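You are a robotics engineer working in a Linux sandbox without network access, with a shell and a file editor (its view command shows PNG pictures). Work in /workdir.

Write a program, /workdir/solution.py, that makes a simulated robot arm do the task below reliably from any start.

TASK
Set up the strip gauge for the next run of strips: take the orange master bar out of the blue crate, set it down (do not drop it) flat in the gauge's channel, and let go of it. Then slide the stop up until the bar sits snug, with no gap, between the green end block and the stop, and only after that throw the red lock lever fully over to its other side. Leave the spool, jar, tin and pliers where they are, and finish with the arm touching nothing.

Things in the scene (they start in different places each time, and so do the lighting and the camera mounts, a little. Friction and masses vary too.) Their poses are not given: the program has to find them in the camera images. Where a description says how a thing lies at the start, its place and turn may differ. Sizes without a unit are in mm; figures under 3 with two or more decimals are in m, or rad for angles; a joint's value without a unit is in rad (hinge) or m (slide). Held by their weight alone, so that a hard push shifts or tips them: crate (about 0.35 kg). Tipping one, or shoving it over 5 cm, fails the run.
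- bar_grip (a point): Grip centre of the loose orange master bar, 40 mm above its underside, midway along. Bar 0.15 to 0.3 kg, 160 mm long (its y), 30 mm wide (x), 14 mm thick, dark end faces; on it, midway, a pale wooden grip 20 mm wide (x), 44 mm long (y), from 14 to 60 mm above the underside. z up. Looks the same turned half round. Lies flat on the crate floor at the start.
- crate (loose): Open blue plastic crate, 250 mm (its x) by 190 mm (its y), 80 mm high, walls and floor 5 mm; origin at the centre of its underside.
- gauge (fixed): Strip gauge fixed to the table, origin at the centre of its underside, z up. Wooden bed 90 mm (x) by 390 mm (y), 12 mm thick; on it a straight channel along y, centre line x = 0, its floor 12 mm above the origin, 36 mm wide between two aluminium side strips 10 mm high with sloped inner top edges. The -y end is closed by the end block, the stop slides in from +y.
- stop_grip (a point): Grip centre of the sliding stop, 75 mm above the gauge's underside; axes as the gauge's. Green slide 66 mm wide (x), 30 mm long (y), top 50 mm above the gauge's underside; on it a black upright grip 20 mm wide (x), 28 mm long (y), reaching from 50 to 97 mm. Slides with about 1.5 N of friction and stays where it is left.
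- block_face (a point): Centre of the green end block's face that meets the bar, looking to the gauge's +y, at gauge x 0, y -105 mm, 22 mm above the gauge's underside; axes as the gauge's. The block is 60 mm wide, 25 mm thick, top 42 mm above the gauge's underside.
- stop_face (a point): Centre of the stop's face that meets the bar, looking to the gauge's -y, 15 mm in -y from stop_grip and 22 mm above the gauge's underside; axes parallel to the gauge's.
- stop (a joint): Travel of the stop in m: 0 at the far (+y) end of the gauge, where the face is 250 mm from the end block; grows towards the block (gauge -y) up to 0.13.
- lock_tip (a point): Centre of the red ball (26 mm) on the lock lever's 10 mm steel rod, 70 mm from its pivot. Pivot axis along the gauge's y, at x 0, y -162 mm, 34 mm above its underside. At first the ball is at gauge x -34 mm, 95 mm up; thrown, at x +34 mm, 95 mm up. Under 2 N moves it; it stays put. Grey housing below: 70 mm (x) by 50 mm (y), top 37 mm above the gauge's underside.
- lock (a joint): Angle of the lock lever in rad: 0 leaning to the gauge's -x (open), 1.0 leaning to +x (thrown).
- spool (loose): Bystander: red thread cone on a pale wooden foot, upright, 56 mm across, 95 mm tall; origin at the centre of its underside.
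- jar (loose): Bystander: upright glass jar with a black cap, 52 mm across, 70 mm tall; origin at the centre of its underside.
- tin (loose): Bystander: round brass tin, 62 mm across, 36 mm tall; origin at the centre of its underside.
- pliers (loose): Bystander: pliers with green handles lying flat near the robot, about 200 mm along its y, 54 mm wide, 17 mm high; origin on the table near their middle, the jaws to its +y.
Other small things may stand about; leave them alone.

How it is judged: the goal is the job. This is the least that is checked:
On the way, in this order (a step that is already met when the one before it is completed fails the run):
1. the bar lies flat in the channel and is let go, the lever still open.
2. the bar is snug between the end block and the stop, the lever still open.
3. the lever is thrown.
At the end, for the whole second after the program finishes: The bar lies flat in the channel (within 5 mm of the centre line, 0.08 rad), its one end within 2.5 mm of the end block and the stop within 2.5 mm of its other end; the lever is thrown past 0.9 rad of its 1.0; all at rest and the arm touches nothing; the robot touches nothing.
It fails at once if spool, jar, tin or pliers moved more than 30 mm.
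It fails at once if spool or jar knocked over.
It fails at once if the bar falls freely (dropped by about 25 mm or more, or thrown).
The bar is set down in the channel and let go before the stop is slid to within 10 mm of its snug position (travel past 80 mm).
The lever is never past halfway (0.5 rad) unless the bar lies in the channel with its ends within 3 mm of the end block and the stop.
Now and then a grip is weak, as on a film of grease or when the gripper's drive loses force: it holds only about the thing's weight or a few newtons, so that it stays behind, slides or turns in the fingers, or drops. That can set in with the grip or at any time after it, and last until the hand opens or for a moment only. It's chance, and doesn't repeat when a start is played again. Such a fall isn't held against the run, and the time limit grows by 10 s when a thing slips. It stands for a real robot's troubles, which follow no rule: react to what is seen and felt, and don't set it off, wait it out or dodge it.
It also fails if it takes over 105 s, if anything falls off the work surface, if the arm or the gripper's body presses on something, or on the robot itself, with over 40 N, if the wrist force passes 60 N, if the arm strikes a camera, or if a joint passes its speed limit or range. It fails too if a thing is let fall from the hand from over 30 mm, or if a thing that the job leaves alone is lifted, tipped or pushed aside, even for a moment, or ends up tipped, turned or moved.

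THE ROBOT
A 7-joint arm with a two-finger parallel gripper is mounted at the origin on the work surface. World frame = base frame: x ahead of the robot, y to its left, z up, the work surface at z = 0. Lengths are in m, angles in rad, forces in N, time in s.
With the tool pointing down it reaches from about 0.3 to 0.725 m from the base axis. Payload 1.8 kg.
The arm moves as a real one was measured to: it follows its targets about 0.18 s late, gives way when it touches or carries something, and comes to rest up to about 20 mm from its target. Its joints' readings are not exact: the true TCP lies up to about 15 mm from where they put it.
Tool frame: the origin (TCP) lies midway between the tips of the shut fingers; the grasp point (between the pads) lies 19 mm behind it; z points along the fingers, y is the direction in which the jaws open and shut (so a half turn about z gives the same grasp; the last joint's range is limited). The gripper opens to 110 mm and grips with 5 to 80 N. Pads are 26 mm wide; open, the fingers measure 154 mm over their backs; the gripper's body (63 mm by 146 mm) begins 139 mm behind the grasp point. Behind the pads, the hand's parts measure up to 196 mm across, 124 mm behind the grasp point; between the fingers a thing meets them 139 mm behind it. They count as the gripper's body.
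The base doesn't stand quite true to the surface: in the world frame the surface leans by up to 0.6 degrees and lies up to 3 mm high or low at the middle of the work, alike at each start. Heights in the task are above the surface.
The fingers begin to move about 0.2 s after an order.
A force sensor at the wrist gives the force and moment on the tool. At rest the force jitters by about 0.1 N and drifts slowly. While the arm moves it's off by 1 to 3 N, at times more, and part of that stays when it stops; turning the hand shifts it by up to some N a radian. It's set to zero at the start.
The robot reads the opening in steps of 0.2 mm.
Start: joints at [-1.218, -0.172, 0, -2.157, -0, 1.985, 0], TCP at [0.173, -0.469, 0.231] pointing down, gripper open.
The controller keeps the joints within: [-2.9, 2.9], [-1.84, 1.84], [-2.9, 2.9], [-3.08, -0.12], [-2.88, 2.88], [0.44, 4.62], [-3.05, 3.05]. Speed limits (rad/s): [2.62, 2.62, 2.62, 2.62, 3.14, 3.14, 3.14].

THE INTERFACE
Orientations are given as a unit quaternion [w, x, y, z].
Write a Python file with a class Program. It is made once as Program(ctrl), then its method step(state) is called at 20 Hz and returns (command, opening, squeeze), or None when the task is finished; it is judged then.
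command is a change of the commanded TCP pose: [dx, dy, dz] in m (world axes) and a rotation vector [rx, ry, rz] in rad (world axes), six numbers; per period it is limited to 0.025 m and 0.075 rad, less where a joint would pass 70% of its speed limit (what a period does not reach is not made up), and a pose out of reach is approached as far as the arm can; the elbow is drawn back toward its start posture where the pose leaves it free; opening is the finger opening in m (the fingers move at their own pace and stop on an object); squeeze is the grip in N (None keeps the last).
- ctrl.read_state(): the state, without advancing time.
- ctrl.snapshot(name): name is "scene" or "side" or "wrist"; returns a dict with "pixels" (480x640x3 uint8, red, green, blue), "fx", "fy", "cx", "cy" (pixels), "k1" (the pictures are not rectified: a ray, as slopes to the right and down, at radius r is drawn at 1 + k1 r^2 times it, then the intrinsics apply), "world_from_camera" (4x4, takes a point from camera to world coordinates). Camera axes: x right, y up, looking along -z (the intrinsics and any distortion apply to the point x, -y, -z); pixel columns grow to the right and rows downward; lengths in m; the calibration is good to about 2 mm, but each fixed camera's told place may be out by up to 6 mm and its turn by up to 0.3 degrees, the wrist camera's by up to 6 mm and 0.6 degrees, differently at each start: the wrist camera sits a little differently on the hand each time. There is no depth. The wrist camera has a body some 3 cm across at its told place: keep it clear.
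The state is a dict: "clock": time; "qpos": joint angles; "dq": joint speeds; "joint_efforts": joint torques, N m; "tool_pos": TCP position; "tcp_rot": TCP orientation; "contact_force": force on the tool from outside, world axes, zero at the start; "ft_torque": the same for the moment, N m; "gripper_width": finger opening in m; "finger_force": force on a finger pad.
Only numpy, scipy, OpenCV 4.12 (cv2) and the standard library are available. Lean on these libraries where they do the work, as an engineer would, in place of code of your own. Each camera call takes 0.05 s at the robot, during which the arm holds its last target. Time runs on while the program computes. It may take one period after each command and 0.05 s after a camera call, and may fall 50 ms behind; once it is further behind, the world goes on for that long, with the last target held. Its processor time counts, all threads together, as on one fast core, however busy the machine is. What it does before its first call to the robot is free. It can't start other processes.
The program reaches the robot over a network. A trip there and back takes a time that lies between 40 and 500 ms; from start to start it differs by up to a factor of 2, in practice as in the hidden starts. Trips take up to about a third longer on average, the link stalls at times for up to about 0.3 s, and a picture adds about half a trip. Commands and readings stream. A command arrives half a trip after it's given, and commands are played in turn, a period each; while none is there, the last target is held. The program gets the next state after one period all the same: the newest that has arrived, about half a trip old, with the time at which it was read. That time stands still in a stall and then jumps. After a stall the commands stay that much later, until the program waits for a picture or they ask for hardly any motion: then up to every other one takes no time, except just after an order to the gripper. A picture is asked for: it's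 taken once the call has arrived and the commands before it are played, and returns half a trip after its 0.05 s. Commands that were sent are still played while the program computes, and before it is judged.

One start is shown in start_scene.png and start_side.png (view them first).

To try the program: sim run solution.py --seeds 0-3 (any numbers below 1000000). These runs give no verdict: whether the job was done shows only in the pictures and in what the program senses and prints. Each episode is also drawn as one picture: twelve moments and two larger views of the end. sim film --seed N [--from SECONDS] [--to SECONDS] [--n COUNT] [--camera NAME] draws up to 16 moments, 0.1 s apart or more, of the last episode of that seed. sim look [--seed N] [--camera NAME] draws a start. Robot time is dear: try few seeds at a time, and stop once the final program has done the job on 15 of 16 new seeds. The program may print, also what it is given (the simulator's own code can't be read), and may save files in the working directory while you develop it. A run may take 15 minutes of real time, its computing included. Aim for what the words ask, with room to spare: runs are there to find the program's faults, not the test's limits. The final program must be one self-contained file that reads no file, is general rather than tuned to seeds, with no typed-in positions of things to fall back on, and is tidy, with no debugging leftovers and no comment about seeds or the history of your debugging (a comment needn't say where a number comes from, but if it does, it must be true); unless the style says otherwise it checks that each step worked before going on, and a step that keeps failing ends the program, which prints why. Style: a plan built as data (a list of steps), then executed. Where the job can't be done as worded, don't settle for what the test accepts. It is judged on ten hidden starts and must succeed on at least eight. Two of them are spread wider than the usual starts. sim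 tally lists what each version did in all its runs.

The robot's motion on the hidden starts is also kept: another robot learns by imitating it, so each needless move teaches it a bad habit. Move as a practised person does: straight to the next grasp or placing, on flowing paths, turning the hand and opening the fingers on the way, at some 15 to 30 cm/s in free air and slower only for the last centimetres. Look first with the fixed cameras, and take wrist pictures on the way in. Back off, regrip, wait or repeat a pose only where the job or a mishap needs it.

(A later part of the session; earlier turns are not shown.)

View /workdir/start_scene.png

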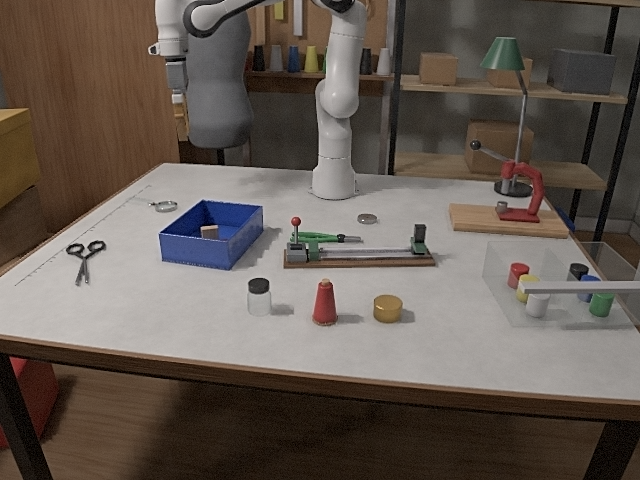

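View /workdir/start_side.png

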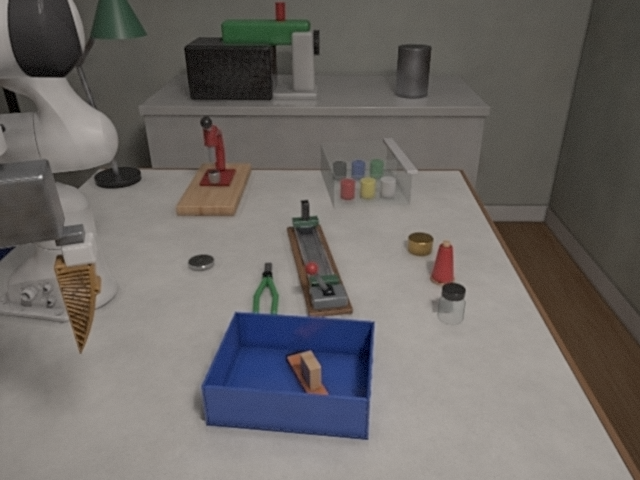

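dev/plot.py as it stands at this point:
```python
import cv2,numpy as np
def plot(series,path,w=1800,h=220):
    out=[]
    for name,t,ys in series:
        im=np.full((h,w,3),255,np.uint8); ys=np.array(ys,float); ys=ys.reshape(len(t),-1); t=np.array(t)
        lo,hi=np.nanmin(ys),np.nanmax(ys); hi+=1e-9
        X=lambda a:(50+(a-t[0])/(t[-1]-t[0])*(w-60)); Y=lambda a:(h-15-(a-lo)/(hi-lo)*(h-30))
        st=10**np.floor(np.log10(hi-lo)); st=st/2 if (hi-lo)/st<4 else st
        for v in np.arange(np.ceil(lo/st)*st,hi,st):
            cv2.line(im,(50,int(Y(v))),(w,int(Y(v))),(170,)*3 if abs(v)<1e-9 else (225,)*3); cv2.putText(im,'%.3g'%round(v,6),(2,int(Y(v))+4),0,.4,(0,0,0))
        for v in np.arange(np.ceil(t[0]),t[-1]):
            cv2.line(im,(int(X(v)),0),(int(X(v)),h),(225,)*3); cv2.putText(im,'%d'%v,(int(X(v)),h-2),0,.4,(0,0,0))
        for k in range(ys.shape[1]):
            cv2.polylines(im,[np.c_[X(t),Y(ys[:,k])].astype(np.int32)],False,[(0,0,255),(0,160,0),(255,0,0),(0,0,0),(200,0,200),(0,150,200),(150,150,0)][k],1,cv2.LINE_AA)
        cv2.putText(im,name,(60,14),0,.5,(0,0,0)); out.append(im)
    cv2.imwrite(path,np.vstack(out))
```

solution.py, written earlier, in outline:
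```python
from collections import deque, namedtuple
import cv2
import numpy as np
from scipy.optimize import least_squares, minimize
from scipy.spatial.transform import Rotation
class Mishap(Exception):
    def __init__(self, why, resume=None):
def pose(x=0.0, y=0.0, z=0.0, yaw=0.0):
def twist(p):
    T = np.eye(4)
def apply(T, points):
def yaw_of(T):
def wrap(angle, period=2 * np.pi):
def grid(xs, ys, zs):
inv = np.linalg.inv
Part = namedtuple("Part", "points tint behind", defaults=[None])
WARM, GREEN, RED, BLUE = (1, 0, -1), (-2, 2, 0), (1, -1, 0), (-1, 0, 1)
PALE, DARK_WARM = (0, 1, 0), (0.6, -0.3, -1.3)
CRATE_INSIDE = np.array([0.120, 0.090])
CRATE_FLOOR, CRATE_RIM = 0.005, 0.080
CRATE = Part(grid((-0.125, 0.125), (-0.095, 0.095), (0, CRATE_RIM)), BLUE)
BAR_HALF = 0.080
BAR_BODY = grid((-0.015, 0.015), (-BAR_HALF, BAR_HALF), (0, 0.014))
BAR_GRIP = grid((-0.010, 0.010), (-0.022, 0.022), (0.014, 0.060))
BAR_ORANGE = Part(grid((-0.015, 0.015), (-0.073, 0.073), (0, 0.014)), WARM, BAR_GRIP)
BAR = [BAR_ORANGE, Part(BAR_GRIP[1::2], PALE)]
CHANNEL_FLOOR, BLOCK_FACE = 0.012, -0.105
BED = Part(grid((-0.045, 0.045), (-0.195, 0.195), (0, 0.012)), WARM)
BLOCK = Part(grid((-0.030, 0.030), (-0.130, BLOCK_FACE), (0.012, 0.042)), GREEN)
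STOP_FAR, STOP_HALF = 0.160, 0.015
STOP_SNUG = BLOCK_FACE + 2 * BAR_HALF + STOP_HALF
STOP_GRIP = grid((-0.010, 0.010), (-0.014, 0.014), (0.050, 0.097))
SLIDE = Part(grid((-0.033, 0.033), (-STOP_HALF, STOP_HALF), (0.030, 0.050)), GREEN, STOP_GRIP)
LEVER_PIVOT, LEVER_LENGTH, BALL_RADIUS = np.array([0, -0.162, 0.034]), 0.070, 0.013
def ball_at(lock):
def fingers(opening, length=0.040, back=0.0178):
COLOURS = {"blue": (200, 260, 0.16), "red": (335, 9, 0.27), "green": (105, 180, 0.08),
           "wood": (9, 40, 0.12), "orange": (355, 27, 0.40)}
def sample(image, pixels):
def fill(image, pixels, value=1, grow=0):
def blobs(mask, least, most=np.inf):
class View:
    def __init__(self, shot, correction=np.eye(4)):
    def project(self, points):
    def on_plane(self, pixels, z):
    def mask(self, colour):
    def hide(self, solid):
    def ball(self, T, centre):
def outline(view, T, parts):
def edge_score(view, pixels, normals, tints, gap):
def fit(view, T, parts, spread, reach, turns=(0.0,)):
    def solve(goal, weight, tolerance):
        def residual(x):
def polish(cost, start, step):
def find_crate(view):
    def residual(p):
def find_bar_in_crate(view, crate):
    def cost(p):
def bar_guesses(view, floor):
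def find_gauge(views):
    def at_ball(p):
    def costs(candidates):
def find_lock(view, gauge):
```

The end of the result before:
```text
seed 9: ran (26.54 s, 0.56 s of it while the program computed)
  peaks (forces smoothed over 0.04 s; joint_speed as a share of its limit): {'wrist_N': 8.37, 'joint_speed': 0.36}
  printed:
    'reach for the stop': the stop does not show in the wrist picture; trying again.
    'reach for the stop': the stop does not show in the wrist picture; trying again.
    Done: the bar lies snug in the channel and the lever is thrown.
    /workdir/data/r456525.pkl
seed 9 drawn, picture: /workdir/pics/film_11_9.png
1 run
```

```bash
cd /workdir; cat > dev/an.py <<'E'
import sys,pickle
sys.path.insert(0,'/workdir')
from solution import *
from plot import plot
np.set_printoptions(precision=1,suppress=True,linewidth=200)
def six(T): return np.r_[T[:3,3],cv2.Rodrigues(T[:3,:3].copy())[0][:,0]]*1e3
def analyse(name,verbose=True):
    d=pickle.load(open('data/r%s.pkl'%name,'rb')); L=d['log']
    t=np.array([l[0]['clock'] for l in L]); th=np.array([l[1][0] for l in L]); pts=np.array([l[1][1] for l in L])
    E=[]
    for l,c in zip(L,t):
        T=pose(*l[0]['tool_pos']); T[:3,:3]=Rotation.from_quat(l[0]['tcp_rot'],scalar_first=True).as_matrix()
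        E.append(difference(T,from_path(np.array([np.interp(c-d['delay'],th,x) for x in pts.T]))))
    E=np.array(E); print(name,'delay',d['delay'])
    for n,i,c,k in d['ev']: print('  %5.1f %-20s err'%(c,n),E[min(i,len(E)-1)]*1e3,'lock %.2f'%k['lock'], six(k['held']@DOWN) if n in('carry the bar','set the bar down') else '')
    G=None
    for i,n,T0,T,q,vp,P in d['fits']:
        if n=='gauge': G=T
        print('    pic',i,n,'q%.2f'%q,six(inv(T0)@T),six(inv(G)@T) if G is not None and n in('bar','stop') else '')
    P=np.array([l[0]['tool_pos'] for l in L])
    plot([('pos',t,P),('speed',t,np.r_[0,np.linalg.norm(np.diff(P,axis=0),axis=1)/np.maximum(np.diff(t),.05)]),('err mm',t,np.clip(E[:,:3]*1e3,-12,12)),('rot err',t,np.clip(E[:,3:],-.04,.04)),('trim',t,[l[2][:3]*1e3 for l in L]),('F',t,[l[0]['contact_force'] for l in L]),('width, finger force',t,[(l[0]['gripper_width']*1e3,l[0]['finger_force'],l[4]*1e3) for l in L])],'pics/p.png',h=190)
    ims=[]
    for k,(c,p,st,_) in enumerate(d['pics']):
        if k<3: continue
        im=p['pixels'][...,::-1].copy(); v=View(p)
        for i,n,T0,T,q,vp,P in d['fits']:
            if i==k:
                v.from_world=inv(vp)
                for x in P: cv2.polylines(im,[cv2.convexHull((np.clip(v.project(apply(T,x)),-1e3,1e3)*16).astype(np.int32))],True,(0,255,255) if q>.5 else (0,0,255),1,cv2.LINE_AA,4)
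        ims.append(im)
    ims+=[ims[0]*0]*(-len(ims)%3)
    cv2.imwrite('pics/w.png',np.vstack([np.hstack(ims[i:i+3]) for i in range(0,len(ims),3)]))
if __name__=='__main__':
    for n in sys.argv[1:]: analyse(n)
E
python3 dev/an.py 456525
```

View /workdir/pics/p.png

View /workdir/pics/w.png

View /workdir/pics/film_11_9.png

```text
456525 delay 0.4702142857142857
    0.0 survey the table     err [-0.8  1.5 -1.6  3.3  1.2 -0.3] lock 0.00 
    1.0 reach for the bar    err [-0.8  1.5 -1.6  3.3  1.2 -0.3] lock 0.00 
    3.2 grip the bar         err [ 2.3  4.4 -1.9  0.2 -1.9 -3.6] lock 0.00 
    5.2 carry the bar        err [-0.8  0.8 -0.5  2.2 -0.3  1.6] lock 0.00 [    1.4     0.     24.6     0.      0.  -1570.8]
    8.3 set the bar down     err [-3.1 -1.7 -3.7 -0.2  5.1  2.6] lock 0.00 [   -1.5    -0.     25.8   -18.     18.1 -1569.8]
   10.6 reach for the stop   err [-2.6  0.4 -1.1 -0.9  7.5  2.3] lock 0.00 
   12.3 reach for the stop   err [-2.7  4.9  3.3  0.2 -3.3  6.6] lock 0.00 
   13.2 reach for the stop   err [ 0.3 -1.7  1.3 -0.4 -2.5 -2.6] lock 0.00 
   14.1 grip the stop        err [ 0.2 -0.9  0.8 -0.8 -1.2 -1.7] lock 0.00 
   16.0 slide the stop       err [-0.1 -0.8 -2.4 -2.2  3.1  2.8] lock 0.00 
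   18.4 reach for the lever  err [-3.1 -0.2 -2.5 -1.5  7.4  0.3] lock 0.00 
   19.9 throw the lever      err [ 1.7 -4.1  0.9  0.1 -4.4 -1.4] lock 0.00 
   25.1 end                  err [-0.4  2.8 -0.5  0.2  4.6  5.4] lock 0.99 
    pic 2 fingers q0.95 [ 1.8  1.1  1.8 -0.6 -0.   0.9] 
    pic 3 bar q0.93 [-2.7 -2.4  3.9 -7.9 15.1  4.1] 
    pic 3 crate q0.98 [  2.  -13.8   3.1  -5.4   1.7  17.5] 
    pic 4 bar q0.94 [  0.    2.9  -1.2 -23.   -0.1  -0.9] 
    pic 4 gauge q0.84 [12.6 -6.9  1.3 -3.9 -3.9 20. ] 
    pic 5 gauge q0.65 [ 4.8  1.3  1.1 -0.1  0.   0.7] 
    pic 5 bar q0.83 [ 2.7 -1.2 -0.5 -3.2 -4.1 -9.1] [ -2.2 -20.5  10.4  -3.1  -4.2  -9.8]
    pic 5 stop q0.37 [-0.1 -1.1 -0.3  0.  -0.1  0.1] [ -0.1 158.9  -0.3   0.   -0.1   0.1]
    pic 6 gauge q0.86 [ 0.4 -0.9 -0.1 -0.2 -0.1  0.1] 
    pic 6 bar q0.79 [ 0.3 -0.9  1.6  0.9 -1.8  3.3] [ -2.3 -20.4  12.1  -2.1  -5.9  -6.6]
    pic 6 stop q0.39 [-0.2 -0.2 -0.3  0.  -0.1  0.2] [ -0.2 159.8  -0.3   0.   -0.1   0.2]
    pic 7 gauge q0.86 [-0.1 -0.  -0.  -0.2 -0.1 -0.4] 
    pic 7 bar q0.79 [ 0.1 -0.1  1.8  0.7 -3.2  5.7] [ -2.2 -20.5  13.9  -1.2  -9.   -0.6]
    pic 7 stop q0.71 [-0.8  2.6 -0.3  0.  -0.1 -0.1] [ -0.8 162.6  -0.3   0.   -0.1  -0.1]
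    pic 8 gauge q0.91 [-5.9 -2.5 -0.1 -1.2 -4.3 -1.8] 
    pic 8 bar q0.81 [ -8.   -1.2   1.   -4.4 -10.5   2.7] [ -2.  -23.7  13.1  -3.2  -6.3   4.6]
    pic 8 stop q0.56 [-0.6  0.1 -0.3  0.  -0.1  0. ] [-0.6 72.1 -0.3  0.  -0.1  0. ]
    pic 9 gauge q0.80 [-4.3 -1.6 -0.3 -2.9 -2.2 -2.2]
```

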